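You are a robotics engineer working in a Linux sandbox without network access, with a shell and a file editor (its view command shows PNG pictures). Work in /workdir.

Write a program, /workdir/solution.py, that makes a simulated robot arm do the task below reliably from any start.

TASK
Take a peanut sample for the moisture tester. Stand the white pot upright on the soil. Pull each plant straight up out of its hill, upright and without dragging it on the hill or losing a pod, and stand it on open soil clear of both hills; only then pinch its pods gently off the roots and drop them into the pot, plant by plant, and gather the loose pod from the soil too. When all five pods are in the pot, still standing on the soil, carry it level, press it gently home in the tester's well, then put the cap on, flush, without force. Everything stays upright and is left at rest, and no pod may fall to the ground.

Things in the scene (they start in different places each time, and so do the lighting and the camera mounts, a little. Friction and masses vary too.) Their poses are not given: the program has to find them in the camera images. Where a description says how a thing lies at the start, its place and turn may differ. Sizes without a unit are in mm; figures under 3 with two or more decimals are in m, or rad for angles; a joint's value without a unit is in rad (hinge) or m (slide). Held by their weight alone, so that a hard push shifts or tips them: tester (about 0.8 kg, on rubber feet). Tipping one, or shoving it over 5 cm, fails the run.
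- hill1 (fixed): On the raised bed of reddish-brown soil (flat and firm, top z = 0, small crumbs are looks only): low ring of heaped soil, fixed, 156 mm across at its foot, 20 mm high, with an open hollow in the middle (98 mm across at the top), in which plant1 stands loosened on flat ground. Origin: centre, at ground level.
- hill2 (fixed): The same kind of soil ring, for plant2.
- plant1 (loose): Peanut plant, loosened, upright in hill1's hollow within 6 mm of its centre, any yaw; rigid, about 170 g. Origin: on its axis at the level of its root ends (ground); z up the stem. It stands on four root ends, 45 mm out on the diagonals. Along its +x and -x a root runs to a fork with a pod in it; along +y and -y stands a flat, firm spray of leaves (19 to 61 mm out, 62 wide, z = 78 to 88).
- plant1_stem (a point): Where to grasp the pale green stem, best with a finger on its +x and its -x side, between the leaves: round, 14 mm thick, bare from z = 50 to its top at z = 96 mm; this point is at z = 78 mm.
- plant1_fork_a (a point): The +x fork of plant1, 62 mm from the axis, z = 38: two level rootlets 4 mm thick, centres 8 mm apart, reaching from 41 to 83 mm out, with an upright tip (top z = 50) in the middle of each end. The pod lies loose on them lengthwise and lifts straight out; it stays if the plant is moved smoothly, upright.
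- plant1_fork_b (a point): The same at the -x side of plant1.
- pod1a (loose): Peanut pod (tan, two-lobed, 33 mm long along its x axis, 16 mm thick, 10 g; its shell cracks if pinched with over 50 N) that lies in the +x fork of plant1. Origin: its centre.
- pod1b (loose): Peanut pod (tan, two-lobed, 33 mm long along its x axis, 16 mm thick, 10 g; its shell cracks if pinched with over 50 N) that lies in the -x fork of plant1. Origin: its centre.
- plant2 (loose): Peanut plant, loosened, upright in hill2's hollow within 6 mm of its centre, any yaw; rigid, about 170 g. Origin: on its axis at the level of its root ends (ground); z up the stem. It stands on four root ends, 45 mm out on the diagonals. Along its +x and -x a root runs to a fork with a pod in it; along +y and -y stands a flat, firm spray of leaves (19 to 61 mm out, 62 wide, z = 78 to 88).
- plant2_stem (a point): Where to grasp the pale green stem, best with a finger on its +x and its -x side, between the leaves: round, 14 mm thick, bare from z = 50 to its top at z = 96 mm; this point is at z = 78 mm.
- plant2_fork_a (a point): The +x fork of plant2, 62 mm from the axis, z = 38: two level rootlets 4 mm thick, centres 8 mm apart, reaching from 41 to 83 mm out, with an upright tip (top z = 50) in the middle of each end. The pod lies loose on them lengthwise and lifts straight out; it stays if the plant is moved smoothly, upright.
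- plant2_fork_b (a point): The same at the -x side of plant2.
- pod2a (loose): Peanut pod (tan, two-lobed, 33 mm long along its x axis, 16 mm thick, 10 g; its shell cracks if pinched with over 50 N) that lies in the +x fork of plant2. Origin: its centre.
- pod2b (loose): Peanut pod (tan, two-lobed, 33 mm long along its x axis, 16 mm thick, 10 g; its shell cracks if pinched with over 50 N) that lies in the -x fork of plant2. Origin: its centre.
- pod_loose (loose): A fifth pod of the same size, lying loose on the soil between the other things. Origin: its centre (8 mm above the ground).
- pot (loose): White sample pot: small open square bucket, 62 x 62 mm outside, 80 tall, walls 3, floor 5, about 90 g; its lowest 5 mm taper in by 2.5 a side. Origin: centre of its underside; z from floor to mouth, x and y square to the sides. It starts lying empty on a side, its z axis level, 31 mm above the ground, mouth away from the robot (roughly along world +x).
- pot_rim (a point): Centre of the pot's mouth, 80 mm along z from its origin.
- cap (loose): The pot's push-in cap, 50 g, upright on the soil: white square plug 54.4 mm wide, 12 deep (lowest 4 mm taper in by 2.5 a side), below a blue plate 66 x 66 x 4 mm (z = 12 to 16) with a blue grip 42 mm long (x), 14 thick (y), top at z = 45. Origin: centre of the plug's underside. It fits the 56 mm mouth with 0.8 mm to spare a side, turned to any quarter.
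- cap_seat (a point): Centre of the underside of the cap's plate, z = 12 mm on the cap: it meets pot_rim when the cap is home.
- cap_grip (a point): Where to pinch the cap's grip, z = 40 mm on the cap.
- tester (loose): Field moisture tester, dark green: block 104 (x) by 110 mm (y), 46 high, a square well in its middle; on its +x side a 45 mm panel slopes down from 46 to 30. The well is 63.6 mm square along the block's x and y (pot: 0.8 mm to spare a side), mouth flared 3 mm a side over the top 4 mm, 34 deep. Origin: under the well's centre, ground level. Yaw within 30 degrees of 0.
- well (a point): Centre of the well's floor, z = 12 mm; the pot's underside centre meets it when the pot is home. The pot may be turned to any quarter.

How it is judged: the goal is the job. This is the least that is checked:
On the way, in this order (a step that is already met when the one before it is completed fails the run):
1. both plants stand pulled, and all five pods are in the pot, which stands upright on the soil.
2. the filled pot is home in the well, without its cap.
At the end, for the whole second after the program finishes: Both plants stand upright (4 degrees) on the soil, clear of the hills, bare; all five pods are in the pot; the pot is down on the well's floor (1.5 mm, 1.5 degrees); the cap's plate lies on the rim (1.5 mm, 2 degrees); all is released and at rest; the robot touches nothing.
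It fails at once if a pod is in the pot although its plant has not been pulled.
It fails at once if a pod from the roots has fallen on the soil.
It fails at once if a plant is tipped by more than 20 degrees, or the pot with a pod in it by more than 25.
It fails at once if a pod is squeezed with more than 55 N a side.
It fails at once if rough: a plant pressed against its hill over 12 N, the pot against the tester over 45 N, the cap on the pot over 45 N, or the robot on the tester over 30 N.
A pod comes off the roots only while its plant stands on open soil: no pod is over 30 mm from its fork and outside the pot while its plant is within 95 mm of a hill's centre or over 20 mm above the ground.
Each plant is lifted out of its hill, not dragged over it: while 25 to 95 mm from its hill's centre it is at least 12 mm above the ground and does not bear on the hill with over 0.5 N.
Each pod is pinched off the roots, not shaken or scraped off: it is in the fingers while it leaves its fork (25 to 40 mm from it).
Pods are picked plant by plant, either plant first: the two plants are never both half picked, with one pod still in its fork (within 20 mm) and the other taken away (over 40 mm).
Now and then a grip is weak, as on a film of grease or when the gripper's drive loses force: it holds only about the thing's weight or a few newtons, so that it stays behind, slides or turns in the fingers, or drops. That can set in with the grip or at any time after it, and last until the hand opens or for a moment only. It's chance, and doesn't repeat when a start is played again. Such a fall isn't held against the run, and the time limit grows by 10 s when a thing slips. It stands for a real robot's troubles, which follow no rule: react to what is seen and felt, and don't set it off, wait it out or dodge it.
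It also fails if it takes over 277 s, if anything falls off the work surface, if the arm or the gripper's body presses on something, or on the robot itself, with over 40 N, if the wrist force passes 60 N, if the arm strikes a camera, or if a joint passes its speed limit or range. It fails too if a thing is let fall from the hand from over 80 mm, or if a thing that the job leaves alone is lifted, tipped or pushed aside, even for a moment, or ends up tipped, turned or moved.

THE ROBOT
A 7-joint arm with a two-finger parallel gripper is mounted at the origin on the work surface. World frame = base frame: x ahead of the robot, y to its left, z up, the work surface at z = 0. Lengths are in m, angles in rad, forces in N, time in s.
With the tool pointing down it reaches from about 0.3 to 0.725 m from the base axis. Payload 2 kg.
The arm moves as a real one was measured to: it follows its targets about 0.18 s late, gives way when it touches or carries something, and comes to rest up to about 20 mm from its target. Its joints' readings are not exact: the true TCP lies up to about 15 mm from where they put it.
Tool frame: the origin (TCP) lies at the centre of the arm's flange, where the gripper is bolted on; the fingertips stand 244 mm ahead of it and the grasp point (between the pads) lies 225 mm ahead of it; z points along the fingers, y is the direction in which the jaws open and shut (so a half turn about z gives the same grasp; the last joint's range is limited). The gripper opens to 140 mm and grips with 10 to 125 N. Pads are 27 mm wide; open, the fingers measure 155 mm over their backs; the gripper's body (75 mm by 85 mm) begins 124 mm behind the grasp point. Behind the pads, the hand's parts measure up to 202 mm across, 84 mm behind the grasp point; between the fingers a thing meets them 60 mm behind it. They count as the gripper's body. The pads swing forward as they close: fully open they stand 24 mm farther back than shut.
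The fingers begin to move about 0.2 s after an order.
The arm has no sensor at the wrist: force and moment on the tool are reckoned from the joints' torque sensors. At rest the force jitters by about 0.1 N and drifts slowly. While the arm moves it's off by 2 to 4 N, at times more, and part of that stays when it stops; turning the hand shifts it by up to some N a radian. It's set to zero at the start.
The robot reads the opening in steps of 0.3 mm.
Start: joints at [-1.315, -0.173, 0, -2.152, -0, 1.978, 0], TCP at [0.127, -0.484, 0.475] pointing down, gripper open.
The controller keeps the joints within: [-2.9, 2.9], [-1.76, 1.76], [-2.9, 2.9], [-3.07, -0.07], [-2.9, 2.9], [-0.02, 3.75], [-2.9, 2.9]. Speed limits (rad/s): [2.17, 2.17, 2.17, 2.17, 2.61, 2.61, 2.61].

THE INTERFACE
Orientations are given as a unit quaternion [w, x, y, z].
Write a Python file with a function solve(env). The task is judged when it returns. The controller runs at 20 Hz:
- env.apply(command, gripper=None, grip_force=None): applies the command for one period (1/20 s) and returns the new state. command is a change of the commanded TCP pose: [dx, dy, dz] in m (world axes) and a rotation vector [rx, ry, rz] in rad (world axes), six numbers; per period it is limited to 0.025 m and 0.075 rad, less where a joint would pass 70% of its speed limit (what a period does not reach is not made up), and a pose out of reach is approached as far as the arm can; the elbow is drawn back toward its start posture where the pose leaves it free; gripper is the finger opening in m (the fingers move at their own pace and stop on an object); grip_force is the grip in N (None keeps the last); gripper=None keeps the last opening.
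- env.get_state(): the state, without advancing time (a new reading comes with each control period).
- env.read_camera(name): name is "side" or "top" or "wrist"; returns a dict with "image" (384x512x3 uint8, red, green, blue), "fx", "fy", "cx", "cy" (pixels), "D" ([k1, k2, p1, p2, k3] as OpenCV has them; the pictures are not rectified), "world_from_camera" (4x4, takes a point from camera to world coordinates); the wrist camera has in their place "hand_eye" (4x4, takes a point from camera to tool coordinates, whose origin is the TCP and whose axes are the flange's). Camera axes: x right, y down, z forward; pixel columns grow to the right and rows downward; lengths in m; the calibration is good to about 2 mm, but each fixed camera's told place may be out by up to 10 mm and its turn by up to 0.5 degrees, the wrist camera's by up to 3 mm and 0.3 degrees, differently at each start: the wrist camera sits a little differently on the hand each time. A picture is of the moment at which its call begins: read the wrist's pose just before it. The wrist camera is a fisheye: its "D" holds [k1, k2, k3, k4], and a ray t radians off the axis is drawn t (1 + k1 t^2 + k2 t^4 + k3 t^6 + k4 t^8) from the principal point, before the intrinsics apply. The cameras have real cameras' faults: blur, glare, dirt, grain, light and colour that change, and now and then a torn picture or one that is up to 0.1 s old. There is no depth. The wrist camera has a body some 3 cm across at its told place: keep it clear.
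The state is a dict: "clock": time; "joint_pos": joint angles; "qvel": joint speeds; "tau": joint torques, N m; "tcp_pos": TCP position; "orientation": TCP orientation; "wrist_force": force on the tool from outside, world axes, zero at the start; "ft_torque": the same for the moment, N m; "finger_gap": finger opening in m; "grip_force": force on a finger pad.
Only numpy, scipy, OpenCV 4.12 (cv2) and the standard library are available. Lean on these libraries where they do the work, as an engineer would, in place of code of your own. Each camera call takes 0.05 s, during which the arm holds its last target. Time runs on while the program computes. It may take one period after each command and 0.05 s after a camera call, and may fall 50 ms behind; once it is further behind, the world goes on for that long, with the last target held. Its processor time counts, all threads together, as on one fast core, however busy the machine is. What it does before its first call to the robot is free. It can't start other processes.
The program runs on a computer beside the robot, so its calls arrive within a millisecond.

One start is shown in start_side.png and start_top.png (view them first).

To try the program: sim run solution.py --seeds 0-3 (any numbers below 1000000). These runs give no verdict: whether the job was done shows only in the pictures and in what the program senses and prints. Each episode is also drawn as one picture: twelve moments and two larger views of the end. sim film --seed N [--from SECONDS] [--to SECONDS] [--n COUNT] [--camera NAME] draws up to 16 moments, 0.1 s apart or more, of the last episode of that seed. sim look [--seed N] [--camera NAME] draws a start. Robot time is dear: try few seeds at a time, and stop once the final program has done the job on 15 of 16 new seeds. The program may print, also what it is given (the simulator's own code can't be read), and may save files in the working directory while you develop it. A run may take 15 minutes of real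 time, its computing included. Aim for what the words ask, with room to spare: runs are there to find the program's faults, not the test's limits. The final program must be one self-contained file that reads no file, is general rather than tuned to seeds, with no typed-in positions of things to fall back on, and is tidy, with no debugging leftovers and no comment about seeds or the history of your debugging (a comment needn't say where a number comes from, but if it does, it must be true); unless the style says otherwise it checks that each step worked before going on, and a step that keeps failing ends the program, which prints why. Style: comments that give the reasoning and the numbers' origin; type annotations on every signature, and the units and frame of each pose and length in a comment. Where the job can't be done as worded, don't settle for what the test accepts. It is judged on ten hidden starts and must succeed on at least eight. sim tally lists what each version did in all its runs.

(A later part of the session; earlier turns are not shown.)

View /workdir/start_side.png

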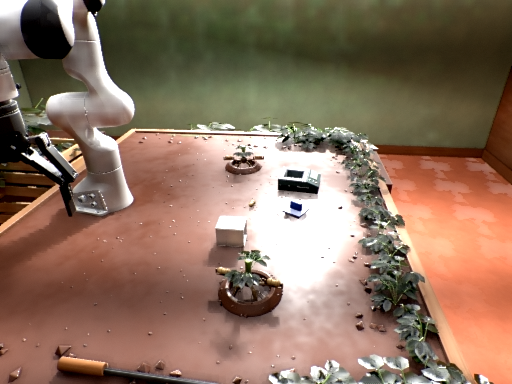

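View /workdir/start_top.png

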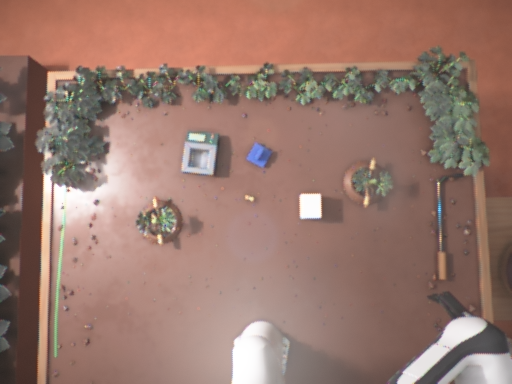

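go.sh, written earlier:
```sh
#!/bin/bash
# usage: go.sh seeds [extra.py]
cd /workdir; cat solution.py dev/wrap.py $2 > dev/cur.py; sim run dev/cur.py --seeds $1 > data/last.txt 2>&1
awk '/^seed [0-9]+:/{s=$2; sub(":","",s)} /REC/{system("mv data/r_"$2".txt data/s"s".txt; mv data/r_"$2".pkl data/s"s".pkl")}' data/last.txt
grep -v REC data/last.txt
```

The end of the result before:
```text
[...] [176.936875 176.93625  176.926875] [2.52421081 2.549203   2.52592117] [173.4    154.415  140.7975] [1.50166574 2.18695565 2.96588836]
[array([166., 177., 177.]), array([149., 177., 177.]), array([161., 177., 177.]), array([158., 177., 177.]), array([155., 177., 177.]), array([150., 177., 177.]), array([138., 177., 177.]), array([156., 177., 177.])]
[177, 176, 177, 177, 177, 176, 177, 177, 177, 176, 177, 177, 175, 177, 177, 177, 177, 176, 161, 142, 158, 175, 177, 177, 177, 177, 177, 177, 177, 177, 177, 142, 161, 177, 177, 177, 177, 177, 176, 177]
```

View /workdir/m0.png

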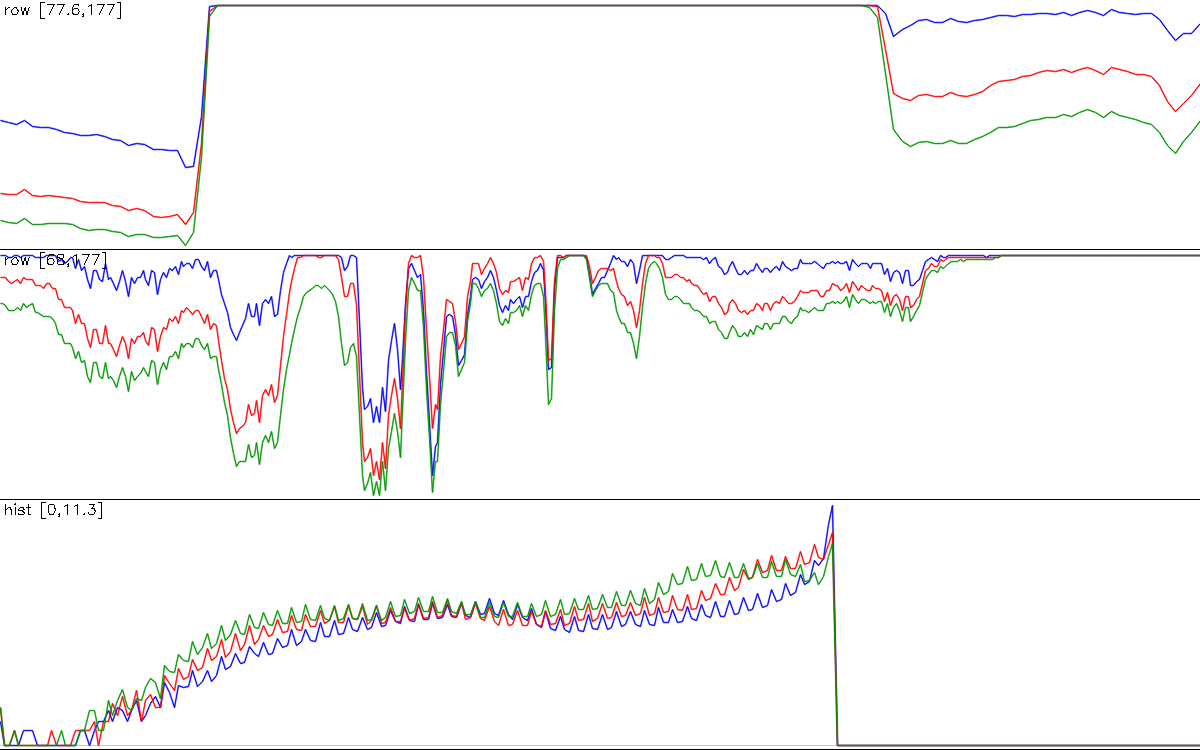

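```bash
cd /workdir; cat > dev/a9.py <<'E'
from show import *
np.set_printoptions(precision=2,suppress=True,linewidth=170)
D=[]
for s in (1,2):
    R=load(s)
    for t,ids,cams,(n,kw),T,q in R['fits']:
        if n=='plant_shape' and q>.45 and t>30 and ids[0]>=0:
            v=R['V'][ids[0]]; D.append((View(v.image,v.matrix,cams[0],v.valid),T))
print(len(D))
for x in (.014,.02,.026,.032,.038):
    best=[]
    for z in np.arange(.016,.044,.002):
        for w in (.002,.0025,.003,.0035):
            def sh(eye):
                e=[]
                for side in(-1,1):
                    c=np.array([side*x,0,z]); u=np.cross(eye-c,X); u*=w/norm(u)
                    e+=line(c+u+.003*X,c+u-.003*X,TAN)+line(c-u-.003*X,c-u+.003*X,TAN)
                return np.array(e)
            best.append((np.mean([scan([v],sh,T,np.zeros((1,3)),1.)[0] for v,T in D[::2]]),z,w))
    print(x,np.array(sorted(best)[::-1][:3]).ravel()*[1,1e3,1e3,1,1e3,1e3,1,1e3,1e3])
E
PYTHONPATH=dev python3 dev/a9.py
```

```text
Traceback (most recent call last):
  File "/workdir/dev/a9.py", line 1, in <module>
    from show import *
  File "/workdir/dev/show.py", line 2, in <module>
    import solution as S; from solution import *; from mos import *
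    ^^^^^^^^^^^^^^^^^^^^
  File "/workdir/solution.py", line 20, in <module>
    import cv2
ModuleNotFoundError: No module named 'cv2'
```

```bash
cd /workdir; python3 dev/a9.py
```

```text
63
0.014 [ 0.11 16.    3.5   0.1  18.    3.5   0.09 16.    3.  ]
0.02 [ 0.53 38.    2.    0.52 38.    2.5   0.51 40.    2.  ]
0.026 [ 0.59 40.    2.    0.59 38.    2.    0.59 40.    2.5 ]
0.032 [ 0.61 40.    2.    0.6  38.    2.    0.6  40.    2.5 ]
0.038 [ 0.5  42.    2.    0.5  42.    2.5   0.49 40.    2.  ]
```

```bash
cd /workdir; python3 - <<'E'
import sys; sys.path.insert(0,'dev'); from ed import Ed
e=Ed(); rep=e.rep
rep("two roots (5 mm thick in the pictures)","two roots (measured in the pictures)")
rep("rectangle(0.01, 0.0025, 0.038)","rectangle(0.01, 0.0022, 0.039)")
rep("WRIST_SIZE = (640, 448)\n","""WRIST_SIZE = (640, 448)
# Its highlights roll off toward level 177, as measured.  Undoing that brings back the contrast of
# pale things on glaring soil, and lessens how much their outlines swell.
LEVELS = np.minimum(np.arange(256), 177)
HIGHLIGHTS = np.where(LEVELS < 110, LEVELS, 110 + 68 * np.arctanh(np.maximum(LEVELS - 110, 0) / 68)).astype(np.float32)
""")
rep("image = np.where(cv2.absdiff(image, smooth) > 25, smooth, image).astype(np.float32)  # dead pixels","image = cv2.LUT(np.where(cv2.absdiff(image, smooth) > 25, smooth, image), HIGHLIGHTS)  # without dead pixels")
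e.between("    def contrast(self","        if blur not in",'''    def steps(self, pixels: Array, normals: Array, blur: float) -> Array:
        """Colour rise (levels a px) inward across each edge, for pixels of shape (tries, edges, points, 2).

        The rise is averaged along an edge before its size is taken, so that grain cancels.
        """
''')
e.between("        step = (across * normals","\n\n@dataclass\nclass Marks","        return (across * normals[:, :1] + downward * normals[:, 1:]) / -len(along)\n")
rep('''    seen: Array  # whether each is in sight

    def errors(self, view: View, place: Array) -> Array:
        """How far (px) the edges are off with the thing at a world pose."""
        return (view.project(transform(place, self.points)) * self.normals).sum(1) - self.levels
''','''    seen: Array  # whether each is in sight
    bright: Array  # 1 where the inside is the brighter side, -1 where it is the darker

    def errors(self, view: View, place: Array, swell: float) -> Array:
        """How far (px) the edges are off with the thing at a world pose, if bright areas swell (px)."""
        return (view.project(transform(place, self.points)) * self.normals).sum(1) + swell * self.bright - self.levels
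''')
rep('''def clarity(''','''def contrast(steps: Array, colours: Array) -> Array:
    """Size of each colour step of the kind that its edge should show."""
    return np.where(colours.any(1), np.maximum(np.einsum("nmc,mc->nm", steps, colours), 0),
                    norm(steps @ OPPONENT.T, axis=2))


def clarity(''')
rep('''def clarity(contrast: Array) -> Array:
    """Contrast squashed to 0..1, so that many faint edges outvote a few strong ones."""
    return contrast / (contrast + 2.0)''','''def clarity(size: Array) -> Array:
    """A contrast squashed to 0..1, so that many faint edges outvote a few strong ones."""
    return size / (size + 2.0)''')
rep("clarity(view.contrast(rays[..., :2] / rays[..., 2:], normals, colours, blur))","clarity(contrast(view.steps(rays[..., :2] / rays[..., 2:], normals, blur), colours))")
rep("    profile = view.contrast(pixels + offsets[:, None, None, None] * normals[:, None], normals, colours, 1.0)\n","    steps = view.steps(pixels + offsets[:, None, None, None] * normals[:, None], normals, 1.0)\n    profile = contrast(steps, colours)\n")
rep("levels, weights, seen)","levels, weights, seen, np.tanh(steps[best + 1, each].mean(1) / 4))")
rep("*np.split(x * doubt, 2)","*np.split(x[:6] * doubt, 2)")
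rep("mark.errors(view, place) for","mark.errors(view, place, x[6] * SWELL) for")
rep("    x = np.zeros(6)\n","    x = np.zeros(7)  # the pose's change and the swell, each in units of its doubt\n")
rep("for axis in np.eye(6)]","for axis in np.eye(7)]"); rep("np.eye(6)])\n        rest","np.eye(7)])\n        rest"); rep("np.sqrt(weights), np.zeros(6)]","np.sqrt(weights), np.zeros(7)]")
rep("WRIST_SIZE = (640, 448)\n","WRIST_SIZE = (640, 448)\nSWELL = 0.5  # px, about how far blur moves an edge toward its dark side\n")
e.between("            for thing, start, (dx, dy, turn)","        self.arm.goal = self.arm.hand()",'''            swells = dict(zip(things, x[13::4] * SWELL))
            for thing, start, (dx, dy, turn, _) in zip(things, starts, x[10:].reshape(-1, 4)):
                thing.place = nudged(start, (dx, dy, 0), Z * turn)
            # Priors: 15 mm at the TCP is some 0.015 rad in a joint; the mount turns by up to 0.3 degrees.
            return np.concatenate([marks.errors(view, thing.place, swells[thing]) * np.sqrt(marks.weights)
                                   for view, thing, marks in sightings]
                                  + [self.arm.offsets / 0.015, x[7:10] / 0.002, x[13::4]])

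        errors(least_squares(errors, np.zeros(10 + 4 * len(things)), loss="soft_l1", f_scale=0.7,
                             x_scale="jac", max_nfev=7).x)
''')
e.save()
w=Ed('dev/wrap.py')
w.rep("cv2.imencode('.png',v.image.astype(np.uint8),[cv2.IMWRITE_PNG_COMPRESSION,0])[1] if 0 else cv2.imencode('.jpg',v.image.astype(np.uint8)","cv2.imencode('.jpg',(v.image*.9).clip(0,255).astype(np.uint8)")
w.rep("_R=dict(","_R=dict(lut=1,")
w.rep("_solve=solve\n","""_solve=solve
_W=dict(cam=0,ncam=0,app=0)
class _Env:
    def __init__(s,e): s.e=e
    def get_state(s): return s.e.get_state()
    def apply(s,*a,**k): t=_tm.time(); r=s.e.apply(*a,**k); _W['app']+=_tm.time()-t; return r
    def read_camera(s,n): t=_tm.time(); r=s.e.read_camera(n); _W['cam']+=_tm.time()-t; _W['ncam']+=1; return r
""")
w.rep("def solve(env):\n","def solve(env):\n    env=_Env(env)\n")
w.rep("_print('wall %.0f'%(_tm.time()-_T0))","_print('wall %.0f'%(_tm.time()-_T0),{k:round(v) for k,v in _W.items()})")
w.save()
s=Ed('dev/show.py')
s.rep("View(cv2.imdecode(v['image'],1).astype(np.float32),","View(cv2.imdecode(v['image'],1).astype(np.float32)/.9 if 'lut' in R else cv2.LUT(cv2.imdecode(v['image'],1),HIGHLIGHTS),")
s.rep("v.image*1.3","v.image*.95")
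s.save()
E
cat > dev/replay.py <<'E'
from show import *
import time
np.set_printoptions(precision=1,suppress=True,linewidth=170); cv2.setNumThreads(1)
shot=pickle.load(open('data/e1_0.pkl','rb'))['shots'][0]
class Env:
    def get_state(s): return shot[1]
    def read_camera(s,n): return shot[2]
def ps(T): return '%s y%.1f'%(T[:3,3]*1e3,np.degrees(yaw_of(T)))
def survey(seed,verbose=True):
    R=load(seed); im,K,C=R['top']; S.Eyes.top=lambda s:View(im.astype(np.float32),K,C,np.ones((384,512),np.uint8))
    j=Job(Env()); V=iter(R['V'])
    def look(*a,**k): v=next(V); j.eyes.relay([v]); return v
    j.look_from=look; oc=j.eyes.calibrate
    def cal(si): oc(si); print(seed,'calib',len(si),[t.name[:3] for _,t,_ in si],j.arm.offsets*1e3,'mount',j.eyes.mount[:3,3]*1e3)
    j.eyes.calibrate=cal; t=time.time(); j.survey(); print('  cpu %.1f'%(time.time()-t),' | '.join(t.name+ps(t.place)+str(t.lost)[0] for t in j.things if t.shape))
    print('   dz',[round((kinematics(v.joints+j.arm.offsets)[0]-kinematics(v.joints)[0])[2]@[0,0,.225,1]*1e3,1) for v in R['V'][:7]])
    return j,R
if __name__=='__main__':
    for s in sys.argv[1:]:
        j,R=survey(s); j.eyes.relay(R['V'])
        for t,ids,cams,(n,kw),T,q in R['fits']:
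            if t>20 and ids[0]>=0 and len(ids)==1 and cams[0][2,3]>.2 and s=='0' and t<76:
                f=locate([R['V'][ids[0]]],partial(getattr(S,n),**kw),turns(T,.1),.01); print('   ',round(t),ids,n,'%.2f -> %.2f'%(q,f.quality),ps(f.place))
E
OMP_NUM_THREADS=1 python3 dev/replay.py 0 1 2 | sed 's/np.float64//g'
```

```text
0 calib 12 ['cap', 'cap', 'cap', 'tes', 'tes', 'pot', 'pot', 'pot', 'pot', 'pla', 'pla', 'pla'] [-4.   5.9 -1.6  2.4  6.5  2.6 16.9] mount [-86.4  13.3  19.1]
  cpu 11.5 cap[617.1 -17.6   0. ] y-22.8F | tester[433.8 341.2   0. ] y23.8F | pot[ 471.8 -160.2    0. ] y4.5F | plant 1[597.  228.3   0. ] y-35.6F | plant 2[ 534.3 -374.     0. ] y38.8F | loose pod[ 485.2 -377.5    8. ] y88.4F
   dz [(-2.4), (-1.5), (-2.3), (-2.3), (-1.9), (-2.4), (-1.7)]
    22 [9] lying_pot_shape 0.48 -> 0.72 [ 471.3 -159.8    0. ] y4.7
    39 [10] pot_shape 0.27 -> 0.57 [328.2 243.    0. ] y91.8
    46 [13] plant_shape 0.28 -> 0.57 [ 534.5 -373.6    0. ] y38.9
    48 [14] plant_shape 0.29 -> 0.46 [ 538.3 -369.8    0. ] y37.3
    50 [15] plant_shape 0.27 -> 0.48 [ 527.9 -376.3    0. ] y40.0
    63 [32] plant_shape 0.31 -> 0.59 [ 441.3 -204.     0. ] y40.5
    65 [33] plant_shape 0.25 -> 0.55 [ 443.5 -202.8    0. ] y40.1
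    67 [34] plant_shape 0.40 -> 0.52 [ 439.9 -203.2    0. ] y41.0
    72 [37] plant_shape 0.34 -> 0.47 [ 442.3 -203.4    0. ] y40.5
    73 [38] plant_shape 0.26 -> 0.59 [ 442.8 -203.5    0. ] y40.4
    75 [39] plant_shape 0.26 -> 0.46 [ 439.7 -203.3    0. ] y41.1
1 calib 12 ['cap', 'cap', 'cap', 'tes', 'tes', 'pot', 'pot', 'pot', 'pot', 'pla', 'pla', 'pla'] [-3.9  3.2 -0.   3.1  7.5 -0.7 13.2] mount [-85.7   9.6  19.2]
  cpu 12.2 cap[613.5   9.9   0. ] y-0.3F | tester[645.6 200.    0. ] y-28.1F | pot[ 460. -155.    0.] y4.2F | plant 1[426.9 372.9   0. ] y-51.8F | plant 2[ 550.3 -394.7    0. ] y-34.5F | loose pod[494.5 -25.4   8. ] y-7.3F
   dz [(-0.6), (-0.1), (-0.5), (-0.6), (-0.3), (-0.6), (-0.2)]
2 calib 13 ['cap', 'cap', 'cap', 'tes', 'tes', 'tes', 'pot', 'pot', 'pot', 'pot', 'pla', 'pla', 'pla'] [-3.6  1.9 -0.2  2.6  7.5  0.6  8.8] mount [-86.9  11.2  19.1]
  cpu 11.7 cap[626.   1.   0.] y1.0F | tester[604.3 215.3   0. ] y8.2F | pot[ 474.7 -131.1    0. ] y18.1F | plant 1[411.4 343.5   0. ] y-14.2F | plant 2[ 519.7 -406.9    0. ] y-18.9F | loose pod[465.2   9.6   8. ] y-117.9F
   dz [(0.2), (0.4), (0.2), (0.2), (0.3), (0.1), (0.3)]
```

```bash
cd /workdir; python3 - <<'E'
import sys; sys.path.insert(0,'dev'); from ed import Ed
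e=Ed(); rep=e.rep
e.between("        offsets, mount = self.arm.offsets, self.mount","        self.arm.goal = self.arm.hand()",'''        mount = self.mount
        # Doubts: 15 mm at the TCP is some 0.012 rad in a joint; the mount turns by up to 0.3 degrees;
        # each thing has a shift (m), a turn (rad) and a swell (px).
        doubts = np.r_[[0.012] * 7, [0.002] * 3, [0.05, 0.05, 0.2, SWELL] * len(things)]

        def errors(x: Array) -> Array:
            self.arm.offsets, turn, each = np.split(x * doubts, [7, 10])
            # The camera turns about the grasp point, which keeps the pads where they were seen.
            self.mount = nudged(HAND, turn=turn) @ inv(HAND) @ mount
            self.relay(views)
            for thing, start, (dx, dy, yaw, _) in zip(things, starts, each.reshape(-1, 4)):
                thing.place = nudged(start, (dx, dy, 0), Z * yaw)
            off = np.concatenate([marks.errors(view, thing.place, each[4 * things.index(thing) + 3])
                                  * np.sqrt(marks.weights) for view, thing, marks in sightings])
            return np.r_[off / (1 + (off / 0.7) ** 2) ** 0.25, x]  # stray edges count only linearly

        errors(least_squares(errors, np.zeros(len(doubts)), ftol=1e-3, max_nfev=12).x)
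''')
rep("0.4 * len(weights))","0.7 * len(weights))")
rep("""    for pixel in peaks(total / (count + 0.5), 5, 12):""","""    score = total / (count + 0.5)
    for hill in things:
        if hill.shape is None:  # a hill's sunlit crest looks like a row of pods, and none can lie on its sides
            cv2.circle(score, np.round((hill.place[1::-1, 3] - to_world[1::-1, 2]) / cell).astype(int), 31, 0, 18)
    for pixel in peaks(score, 4, 12):""")
rep("def find_pod(views: Sequence[View], things: Iterable[Thing])","def find_pod(views: Sequence[View], things: Sequence[Thing])")
e.save()
E
OMP_NUM_THREADS=1 python3 dev/replay.py 0 1 2 | sed 's/np.float64//g'
```

```text
0 calib 12 ['cap', 'cap', 'cap', 'tes', 'tes', 'pot', 'pot', 'pot', 'pot', 'pla', 'pla', 'pla'] [-2.2  8.5 11.2  4.3 14.9  2.6  0.4] mount [-86.7   9.7  19.1]
  cpu 7.5 cap[618.   -6.7   0. ] y-21.7F | tester[428.4 348.9   0. ] y24.9F | pot[ 475.  -152.9    0. ] y5.6F | plant 1[593.3 239.3   0. ] y-34.5F | plant 2[ 541.3 -364.7    0. ] y39.9F | loose pod[458.9  14.5   8. ] y74.3F
   dz [(-2.6), (-2.1), (-2.6), (-2.5), (-2.3), (-3.2), (-2.1)]
    22 [9] lying_pot_shape 0.48 -> 0.72 [ 474.7 -152.2    0. ] y5.6
    39 [10] pot_shape 0.27 -> 0.57 [325.1 248.7   0. ] y92.8
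    46 [13] plant_shape 0.28 -> 0.59 [ 540.9 -363.7    0. ] y39.9
    48 [14] plant_shape 0.29 -> 0.48 [ 538.8 -362.     0. ] y36.0
    50 [15] plant_shape 0.27 -> 0.43 [ 535.9 -372.     0. ] y37.7
    63 [32] plant_shape 0.31 -> 0.62 [ 445.9 -196.7    0. ] y41.3
    65 [33] plant_shape 0.25 -> 0.47 [ 440.5 -201.1    0. ] y42.5
    67 [34] plant_shape 0.40 -> 0.53 [ 444.  -197.3    0. ] y41.9
    72 [37] plant_shape 0.34 -> 0.47 [ 446.  -196.2    0. ] y41.8
    73 [38] plant_shape 0.26 -> 0.57 [ 446.  -196.3    0. ] y41.5
    75 [39] plant_shape 0.26 -> 0.47 [ 443.9 -197.4    0. ] y42.0
1 calib 12 ['cap', 'cap', 'cap', 'tes', 'tes', 'pot', 'pot', 'pot', 'pot', 'pla', 'pla', 'pla'] [-1.8  6.   8.7  6.1 15.3 -2.9  0.9] mount [-86.1   6.8  19.3]
  cpu 8.4 cap[613.4  18.4   0. ] y0.5F | tester[642.7 209.    0. ] y-27.2F | pot[ 462.1 -149.1    0. ] y5.0F | plant 1[421.8 378.9   0. ] y-50.9F | plant 2[ 555.8 -386.9    0. ] y-33.7F | loose pod[495.5 -18.4   8. ] y-6.1F
   dz [(-0.8), (-0.4), (-0.6), (-0.7), (-0.5), (-1.2), (-0.3)]
2 calib 13 ['cap', 'cap', 'cap', 'tes', 'tes', 'tes', 'pot', 'pot', 'pot', 'pot', 'pla', 'pla', 'pla'] [-1.4  3.1  5.6  4.1 13.1  0.1 -0.5] mount [-87.1   9.5  19.1]
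  cpu 6.9 cap[626.3   7.8   0. ] y1.6F | tester[602.3 221.8   0. ] y8.8F | pot[ 476.4 -126.4    0. ] y18.9F | plant 1[408.1 348.    0. ] y-13.5F | plant 2[ 524.3 -401.5    0. ] y-18.2F | loose pod[465.3  14.2   8. ] y-117.3F
   dz [(0.2), (0.3), (0.2), (0.2), (0.3), (-0.2), (0.3)]
```

```bash
cd /workdir; python3 - <<'E'
import sys; sys.path.insert(0,'dev'); from ed import Ed
e=Ed(); rep=e.rep
rep("np.clip(radius, 0.36, 0.63)","np.clip(radius + 0.02, 0.36, 0.64)  # shows it past the fingers")
rep("""        for aside in (0.09, -0.09):
            if found.quality < SURE:
                views.append(self.look_over(thing.place, 0.16, -6 * aside, aside))""","""        for turn in (1.4, -1.4):
            if found.quality < SURE:
                views.append(self.look_over(thing.place, 0.15, turn))""")
rep("""        self.arm.close(grip.gap, grip.force)
""","""        self.arm.close(grip.gap, grip.force)
        if self.arm.gap > grip.gap - 0.002 and self.arm.state["grip_force"] < 0.5 * grip.force:
            print(f"{self.arm.state['clock']:.1f} s: the grip on the {thing.name} is weak; taking hold again")
            self.arm.release(grip.opening)
            self.arm.close(grip.gap, grip.force)
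""")
e.save()
E
time dev/go.sh 0,12,29,34
```

```text
seed 0: ran (149.71 s, 9.16 s of it while the program computed)
  peaks (forces smoothed over 0.04 s; joint_speed as a share of its limit): {'wrist_N': 10.38, 'joint_speed': 0.53}
  printed:
    35.2 s: done: stand the pot up
    49.9 s: done: pull plant 2
    59.8 s: done: pick pod 1 of plant 2
    70.3 s: done: pick pod 2 of plant 2
    79.8 s: done: gather the loose pod
    93.3 s: done: pull plant 1
    102.7 s: done: pick pod 1 of plant 1
    112.4 s: done: pick pod 2 of plant 1
    121.8 s: the pot slid 10 mm in the fingers
    130.3 s: done: put the pot in the tester
    148.2 s: done: put the cap on
    wall 630 {'cam': 133, 'ncam': 142, 'app': 443}
seed 12: ran (163.7 s, 10.15 s of it while the program computed)
  peaks (forces smoothed over 0.04 s; joint_speed as a share of its limit): {'wrist_N': 12.77, 'joint_speed': 0.53}
  printed:
    44.6 s: done: stand the pot up
    58.5 s: done: pull plant 2
    70.0 s: done: pick pod 1 of plant 2
    81.9 s: done: pick pod 2 of plant 2
    92.0 s: done: gather the loose pod
    105.8 s: done: pull plant 1
    116.5 s: done: pick pod 1 of plant 1
    126.9 s: done: pick pod 2 of plant 1
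    144.1 s: done: put the pot in the tester
    162.3 s: done: put the cap on
    wall 688 {'cam': 141, 'ncam': 144, 'app': 491}
seed 29: ran (157.0 s, 10.1 s of it while the program computed)
  peaks (forces smoothed over 0.04 s; joint_speed as a share of its limit): {'wrist_N': 13.28, 'joint_speed': 0.54}
  printed:
    43.8 s: done: stand the pot up
    58.2 s: done: pull plant 2
    68.2 s: done: pick pod 1 of plant 2
    79.0 s: done: pick pod 2 of plant 2
    90.4 s: done: gather the loose pod
    103.7 s: done: pull plant 1
    112.9 s: done: pick pod 1 of plant 1
    121.8 s: done: pick pod 2 of plant 1
    138.0 s: done: put the pot in the tester
    155.6 s: done: put the cap on
    wall 690 {'cam': 141, 'ncam': 145, 'app': 492}
seed 34: ran (163.99 s, 10.94 s of it while the program computed)
  peaks (forces smoothed over 0.04 s; joint_speed as a share of its limit): {'wrist_N': 11.83, 'joint_speed': 0.59}
  printed:
    53.0 s: done: stand the pot up
    65.8 s: done: pull plant 2
    75.6 s: done: pick pod 1 of plant 2
    85.1 s: done: pick pod 2 of plant 2
    95.1 s: done: gather the loose pod
    107.8 s: done: pull plant 1
    117.4 s: done: pick pod 1 of plant 1
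    128.0 s: done: pick pod 2 of plant 1
    146.6 s: done: put the pot in the tester
    162.4 s: done: put the cap on
    wall 684 {'cam': 133, 'ncam': 147, 'app': 491}
seed 0 drawn, picture: /workdir/pics/film_16_0.png
seed 12 drawn, picture: /workdir/pics/film_16_12.png
seed 29 drawn, picture: /workdir/pics/film_16_29.png
seed 34 drawn, picture: /workdir/pics/film_16_34.png
4 run

real	11m44.117s
user	0m0.089s
sys	0m0.058s
```

```bash
cd /workdir; cat > dev/ends.py <<'E'
import sys,glob,cv2,numpy as np,os
ims=[]
for s in sys.argv[1:]:
    f=max(glob.glob(f'pics/film_*_{s}.png'),key=os.path.getmtime); im=cv2.imread(f)[675:]; im=np.hstack([im[60:330,150:450],im[70:340,680:1130]]).copy(); cv2.putText(im,s,(5,20),0,.7,(0,255,255),2); ims.append(im)
while len(ims)%2: ims.append(ims[0]*0)
cv2.imwrite('m1.png',np.vstack([np.hstack(ims[i:i+2]) for i in range(0,len(ims),2)]))
E
python3 dev/ends.py 0 12 29 34; for s in 0 12 29 34; do echo == $s; grep -E "calib|press|mount" data/s$s.txt | cut -c1-100; grep -E "locate" data/s$s.txt | awk '$1>15{printf "%s:%s ",substr($3,1,4),$(NF-1)}'; echo; done; awk '$1>116' data/s0.txt | cut -c1-100; awk '$1>13.9 && $1<54' data/s34.txt | cut -c1-100; python3 dev/show.py 0 113 150 24
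```

View /workdir/m1.png

View /workdir/m0.png

```text
== 0
  14.1 mount [-86.7   9.6  18.9] cpu1.63
  14.1 calib n13 [-1.8  9.2  9.4  1.6 13.1  3.9  4.3] cpu0.47
  30.9 press 1.8s thing [320.1 240.9  -3.9] y94.1 t0.4
  48.7 press 0.9s thing [ 500.5 -181.2    0.7] y39.3 t0.2
  92.2 press 0.8s thing [461.1  99.9   1. ] y-34.8 t0.2
 128.1 press 2.3s thing [427.1 347.3   2.4] y114.7 t0.2
 146.4 press 1.4s thing [427.5 347.   80.8] y23.7 t0.2
lyin:q0.75 pot_:q0.59 plan:q0.61 plan:q0.62 pot_:q0.43 plan:q0.53 pot_:q0.47 pod_:q0.89 pot_:q0.46 plan:q0.60 plan:q0.62 pot_:q0.52 plan:q0.76 pot_:q0.51 test:q0.71 pot_:q0.56 pot_:q0.49 pot_:q0.47 pot_:q0.46 pot_:q0.30 turn:q0.70 turn:q0.73 turn:q0.56 turn:q0.41 turn:q0.32 
== 12
  14.5 mount [-84.1   8.5  20.2] cpu2.15
  14.5 calib n17 [-2.4  5.5 10.4  2.4 17.2 -0.9 -3.8] cpu0.79
  27.0 press 1.1s thing [ 420.7 -161.     0.4] y-21.0 t0.2
  40.8 press 1.6s thing [280.7 301.6  -1.9] y104.2 t0.5
  57.4 press 0.9s thing [ 461.  -201.1    0.4] y-40.6 t0.1
 104.6 press 0.8s thing [401.3  39.7   0.5] y-24.2 t0.2
 142.0 press 2.4s thing [407.7 382.2  12. ] y110.3 t0.3
 160.5 press 1.4s thing [408.4 381.5  80.6] y20.0 t0.3
lyin:q0.87 lyin:q0.85 pot_:q0.83 plan:q0.66 plan:q0.58 pot_:q0.68 plan:q0.58 pot_:q0.69 pod_:q0.67 pot_:q0.74 plan:q0.50 plan:q0.59 pot_:q0.75 plan:q0.53 pot_:q0.59 test:q0.63 pot_:q0.84 pot_:q0.73 pot_:q0.47 pot_:q0.28 pot_:q0.28 turn:q0.70 turn:q0.65 turn:q0.59 turn:q0.46 turn:q0.32 
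== 29
  13.9 mount [-87.    9.5  18.8] cpu1.83
  13.9 calib n15 [-2.4  3.6 13.7  2.6 16.8  5.2  0.8] cpu0.65
  25.1 press 1.0s thing [ 381.1 -241.1    0.1] y-32.2 t0.3
  40.0 press 1.3s thing [380.  221.5  -0.7] y87.4 t0.4
  57.1 press 1.0s thing [ 460.2 -181.5    0.1] y58.3 t0.3
 102.5 press 0.9s thing [421.2  60.    0.2] y71.3 t0.3
 135.8 press 2.2s thing [398.2 363.3  12.3] y75.4 t0.0
 153.8 press 1.4s thing [399.6 364.3  80.5] y75.5 t0.2
lyin:q0.85 lyin:q0.86 pot_:q0.81 plan:q0.55 plan:q0.60 pot_:q0.56 plan:q0.62 pot_:q0.57 pod_:q0.79 pot_:q0.58 plan:q0.52 plan:q0.51 pot_:q0.61 plan:q0.69 pot_:q0.58 test:q0.61 pot_:q0.80 pot_:q0.72 pot_:q0.59 pot_:q0.38 pot_:q0.27 turn:q0.73 turn:q0.65 turn:q0.43 turn:q0.45 turn:q0.44 
== 34
  13.9 mount [-86.5   8.   19.6] cpu1.86
  22.7 calib n18 [-2.2  8.2 11.2 12.7 12.1 -6.8  1.3] cpu0.72
  33.6 press 1.1s thing [ 400.7 -159.9    0.1] y-21.7 t0.2
  48.7 press 1.2s thing [522.5 120.8   2.5] y41.5 t0.5
  64.7 press 0.9s thing [ 521.6 -140.6    0.2] y-32.7 t0.1
 106.7 press 0.8s thing [340.3 160.7   0.7] y54.7 t0.1
 144.7 press 2.3s thing [630.1 219.9  12.3] y26.5 t0.2
 160.6 press 1.4s thing [631.3 218.9  80.7] y26.7 t0.3
plan:q0.31 plan:q0.26 plan:q0.31 plan:q0.25 plan:q0.41 plan:q0.64 plan:q0.49 plan:q0.49 plan:q0.53 plan:q0.38 plan:q0.52 turn:q0.68 test:q0.74 lyin:q0.77 plan:q0.62 plan:q0.48 pod_:q0.70 pod_:q0.32 pod_:q0.35 pod_:q0.38 lyin:q0.85 lyin:q0.86 pot_:q0.77 plan:q0.55 plan:q0.47 pot_:q0.67 plan:q0.51 pot_:q0.71 pod_:q0.77 pot_:q0.69 plan:q0.53 plan:q0.53 pot_:q0.69 plan:q0.57 pot_:q0.70 test:q0.68 pot_:q0.78 pot_:q0.68 pot_:q0.48 pot_:q0.44 pot_:q0.25 turn:q0.69 turn:q0.62 turn:q0.40 turn:q0.36 turn:q0.26 
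 117.4 settle() 0.45s [-0.3  0.6  0.1] [ 0.1 -0.   0.1]
 118.4 close gap 60.5 F 42.3 [-0.1  0.8  0.5] [ 0.1 -0.1  0.1]
 118.4 grasp pot held [-0.1 -0.  62.5] y-89.9 t0.1
 118.7     slide v53 0.40 best 2 0.44 gap 60.5 F 42
 119.0     slide v54 0.40 best 2 0.44 gap 60.5 F 42
 119.3     slide v55 0.40 best 2 0.45 gap 60.5 F 42
 119.6     slide v56 0.41 best 2 0.45 gap 60.5 F 42
 120.0     slide v57 0.41 best 2 0.45 gap 60.5 F 42
 120.3     slide v58 0.41 best 2 0.45 gap 60.5 F 42
 120.6     slide v59 0.39 best 2 0.42 gap 60.5 F 42
 120.9     slide v60 0.39 best 2 0.41 gap 60.5 F 42
 121.2     slide v61 0.40 best 2 0.42 gap 60.5 F 42
 121.5     slide v62 0.37 best 5 0.40 gap 60.5 F 42
 121.8     slide v63 0.24 best 5 0.33 gap 60.5 F 42
 121.8 ## 121.8 s: the pot slid 10 mm in the fingers
 122.5     slide v64 0.33 best 0 0.33 gap 60.5 F 42
 123.0     slide v65 0.34 best 0 0.34 gap 60.5 F 42
 123.6     slide v66 0.34 best 19 0.34 gap 60.5 F 42
 123.8   refine pot_shape [ 0.9  0.2 72.5] y-90.0 t0.1 q0.36
 125.8 settle() 1.60s [-0.3 -0.3 -0.8] [ 0.   0.1 -0.1]
 128.1 press 2.3s thing [427.1 347.3   2.4] y114.7 t0.2
 130.3   locate pot_shape v[68] [426.6 346.8  12. ] y113.8 t0.0 q0.49 cpu0.50
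 130.3   locate pot_shape v[68] [424.6 345.4  21. ] y114.2 t0.0 q0.47 cpu0.04
 130.3   locate pot_shape v[68] [428.2 346.5  30. ] y114.5 t0.0 q0.46 cpu0.03
 130.3   locate pot_shape v[68] [426.4 347.3  42. ] y114.8 t0.0 q0.30 cpu0.04
 130.3 ## 130.3 s: done: put the pot in the tester
 132.8   locate turned_cap_shape v[69] [615.5  -8.3   0. ] y-22.0 t0.0 q0.70 cpu0.53
 136.2 settle() 1.55s [ 0.5 -0.4 -0.5] [-0.1  0.   0. ]
 137.2 close gap 12.0 F 40.1 [ 0.6  0.4 -0.4] [ 0.3  0.  -0.1]
 137.2 grasp cap held [-0.3 -0.  39.6] y-0.1 t0.3
 137.5     slide v70 0.36 best 6 0.38 gap 12.0 F 40
 137.8     slide v71 0.36 best 6 0.39 gap 12.0 F 40
 138.1     slide v72 0.36 best 6 0.40 gap 12.0 F 40
 138.4     slide v73 0.36 best 6 0.40 gap 12.0 F 40
 138.7     slide v74 0.36 best 5 0.39 gap 12.0 F 40
 139.0     slide v75 0.36 best 5 0.40 gap 12.0 F 40
 139.3     slide v76 0.36 best 5 0.40 gap 12.0 F 40
 139.6     slide v77 0.36 best 5 0.40 gap 12.0 F 40
 139.9     slide v78 0.36 best 5 0.40 gap 12.0 F 40
 140.2     slide v79 0.36 best 5 0.40 gap 12.0 F 40
 140.5     slide v80 0.37 best 5 0.39 gap 12.0 F 40
 140.8     slide v81 0.37 best 5 0.38 gap 12.0 F 40
 141.1     slide v82 0.37 best 5 0.39 gap 12.0 F 40
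 141.4     slide v83 0.37 best 5 0.39 gap 12.0 F 40
 141.7     slide v84 0.37 best 5 0.38 gap 12.0 F 40
 142.0     slide v85 0.36 best 5 0.38 gap 12.0 F 40
 142.3     slide v86 0.36 best 6 0.38 gap 12.0 F 40
 142.9     slide v87 0.32 best 6 0.36 gap 12.0 F 40
 143.2   refine turned_cap_shape [-0.2  0.1 39.7] y-0.1 t0.3 q0.31
 145.0 settle() 1.30s [ 0.3 -0.2 -0. ] [-0.  -0.1 -0.1]
 146.4 press 1.4s thing [427.5 347.   80.8] y23.7 t0.2
 148.2   locate turned_cap_shape v[89] [427.3 345.8  80. ] y23.4 t0.0 q0.73 cpu0.51
 148.2   locate turned_cap_shape v[89] [424.1 343.6  89. ] y23.6 t0.0 q0.56 cpu0.04
 148.2   locate turned_cap_shape v[89] [424.5 343.6  98. ] y23.4 t0.0 q0.41 cpu0.04
 148.2   locate turned_cap_shape v[89] [423.2 346.2 110. ] y23.4 t0.0 q0.32 cpu0.04
 148.2 ## 148.2 s: done: put the cap on
  18.9   locate plant_shape v[7] [377.7 291.7   3.5] y-64.8 t0.0 q0.31 cpu1.05
  18.9   locate plant_shape v[4, 7] [355.5 329.5   6.7] y54.1 t0.0 q0.26 cpu1.17
  22.7   locate plant_shape v[8] [381.1 321.   -0.3] y30.3 t0.0 q0.31 cpu0.96
  22.7   locate plant_shape v[4, 7, 8] [388.1 329.8  -3. ] y78.3 t0.0 q0.25 cpu1.54
  22.7   locate plant_shape v[3] [354.4 343.9 -13.7] y52.8 t0.0 q0.41 cpu0.03
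  22.7   locate plant_shape v[4] [361.3 341.6  -3. ] y54.4 t0.0 q0.64 cpu0.03
  22.7   locate plant_shape v[0] [ 574.3 -332.3   -4. ] y-30.9 t0.0 q0.49 cpu0.47
  22.7   locate plant_shape v[0] [ 574.5 -332.4   -4.9] y-31.0 t0.0 q0.49 cpu0.03
  22.7   locate plant_shape v[1] [ 576.3 -335.8   -3.9] y-31.6 t0.0 q0.53 cpu0.03
  22.7   locate plant_shape v[2] [ 578.1 -340.5   -4.6] y-31.4 t0.0 q0.38 cpu0.04
  22.7   locate plant_shape v[6] [ 577.1 -335.6   -4.3] y-31.6 t0.0 q0.52 cpu0.03
  22.7 calib n18 [-2.2  8.2 11.2 12.7 12.1 -6.8  1.3] cpu0.72
  22.7   locate turned_cap_shape v[2] [662.2 -57.1   0. ] y-7.2 t0.0 q0.68 cpu0.03
  22.7   locate tester_shape v[3] [629.3 218.8   0. ] y26.5 t0.0 q0.74 cpu0.03
  22.7   locate lying_pot_shape v[1] [ 612.9 -183.6    0. ] y6.3 t0.0 q0.77 cpu0.03
  22.7   locate plant_shape v[4] [356.4 349.9   0. ] y54.5 t0.0 q0.62 cpu0.03
  22.7   locate plant_shape v[0] [ 580.  -323.9    0. ] y-32.8 t0.0 q0.48 cpu0.03
  22.7   locate pod_shape v[-1, -1] [446.8 -38.1   8. ] y-19.8 t0.0 q0.70 cpu0.99
  22.7   locate pod_shape v[-1] [414.  443.4   8. ] y-71.0 t0.0 q0.32 cpu0.57
  22.7   locate pod_shape v[-1] [237.7 533.2   8. ] y-8.2 t0.0 q0.35 cpu0.59
  22.7   locate pod_shape v[-1] [182.1 497.3   8. ] y89.0 t0.0 q0.38 cpu0.11
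  22.7 plan_standing None cpu0.07
  26.7   locate lying_pot_shape v[9] [ 612.6 -183.6    0. ] y6.4 t0.0 q0.85 cpu0.56
  29.1 settle() 0.70s [ 0.7  0.5 -0.2] [0.1 0.  0.2]
  30.0 close gap 60.8 F 40.7 [1.3 1.4 0.5] [ 0.5 -0.2  0.1]
  30.0 grasp pot held [-1.6 -0.  44.5] y0.1 t0.5
  33.6 press 1.1s thing [ 400.7 -159.9    0.1] y-21.7 t0.2
  34.9 plan_standing ('[ 2.  0. 33.] y0.0 t44.7', '[520. 120.   0.] y41.6 t0.0') cpu0.04
  35.9   locate lying_pot_shape v[10] [ 401.4 -160.7    0. ] y-21.4 t0.0 q0.86 cpu0.55
  40.4 settle() 0.35s [ 1.7 -0.6 -0.8] [-0.1 -0.1  0.1]
  41.3 close gap 61.4 F 40.6 [ 1.8 -0.6 -0.6] [-0.1 -0.1  0.1]
  41.3 grasp pot held [20.  -0.  25.8] y0.2 t44.6
  48.7 press 1.2s thing [522.5 120.8   2.5] y41.5 t0.5
  53.0   locate pot_shape v[11] [519.  116.2   0. ] y42.9 t0.0 q0.77 cpu0.54
  53.0 ## 53.0 s: done: stand the pot up
  53.0 plan_plant [ 520. -140.   38.] y-32.8 t0.0 cpu0.01
```

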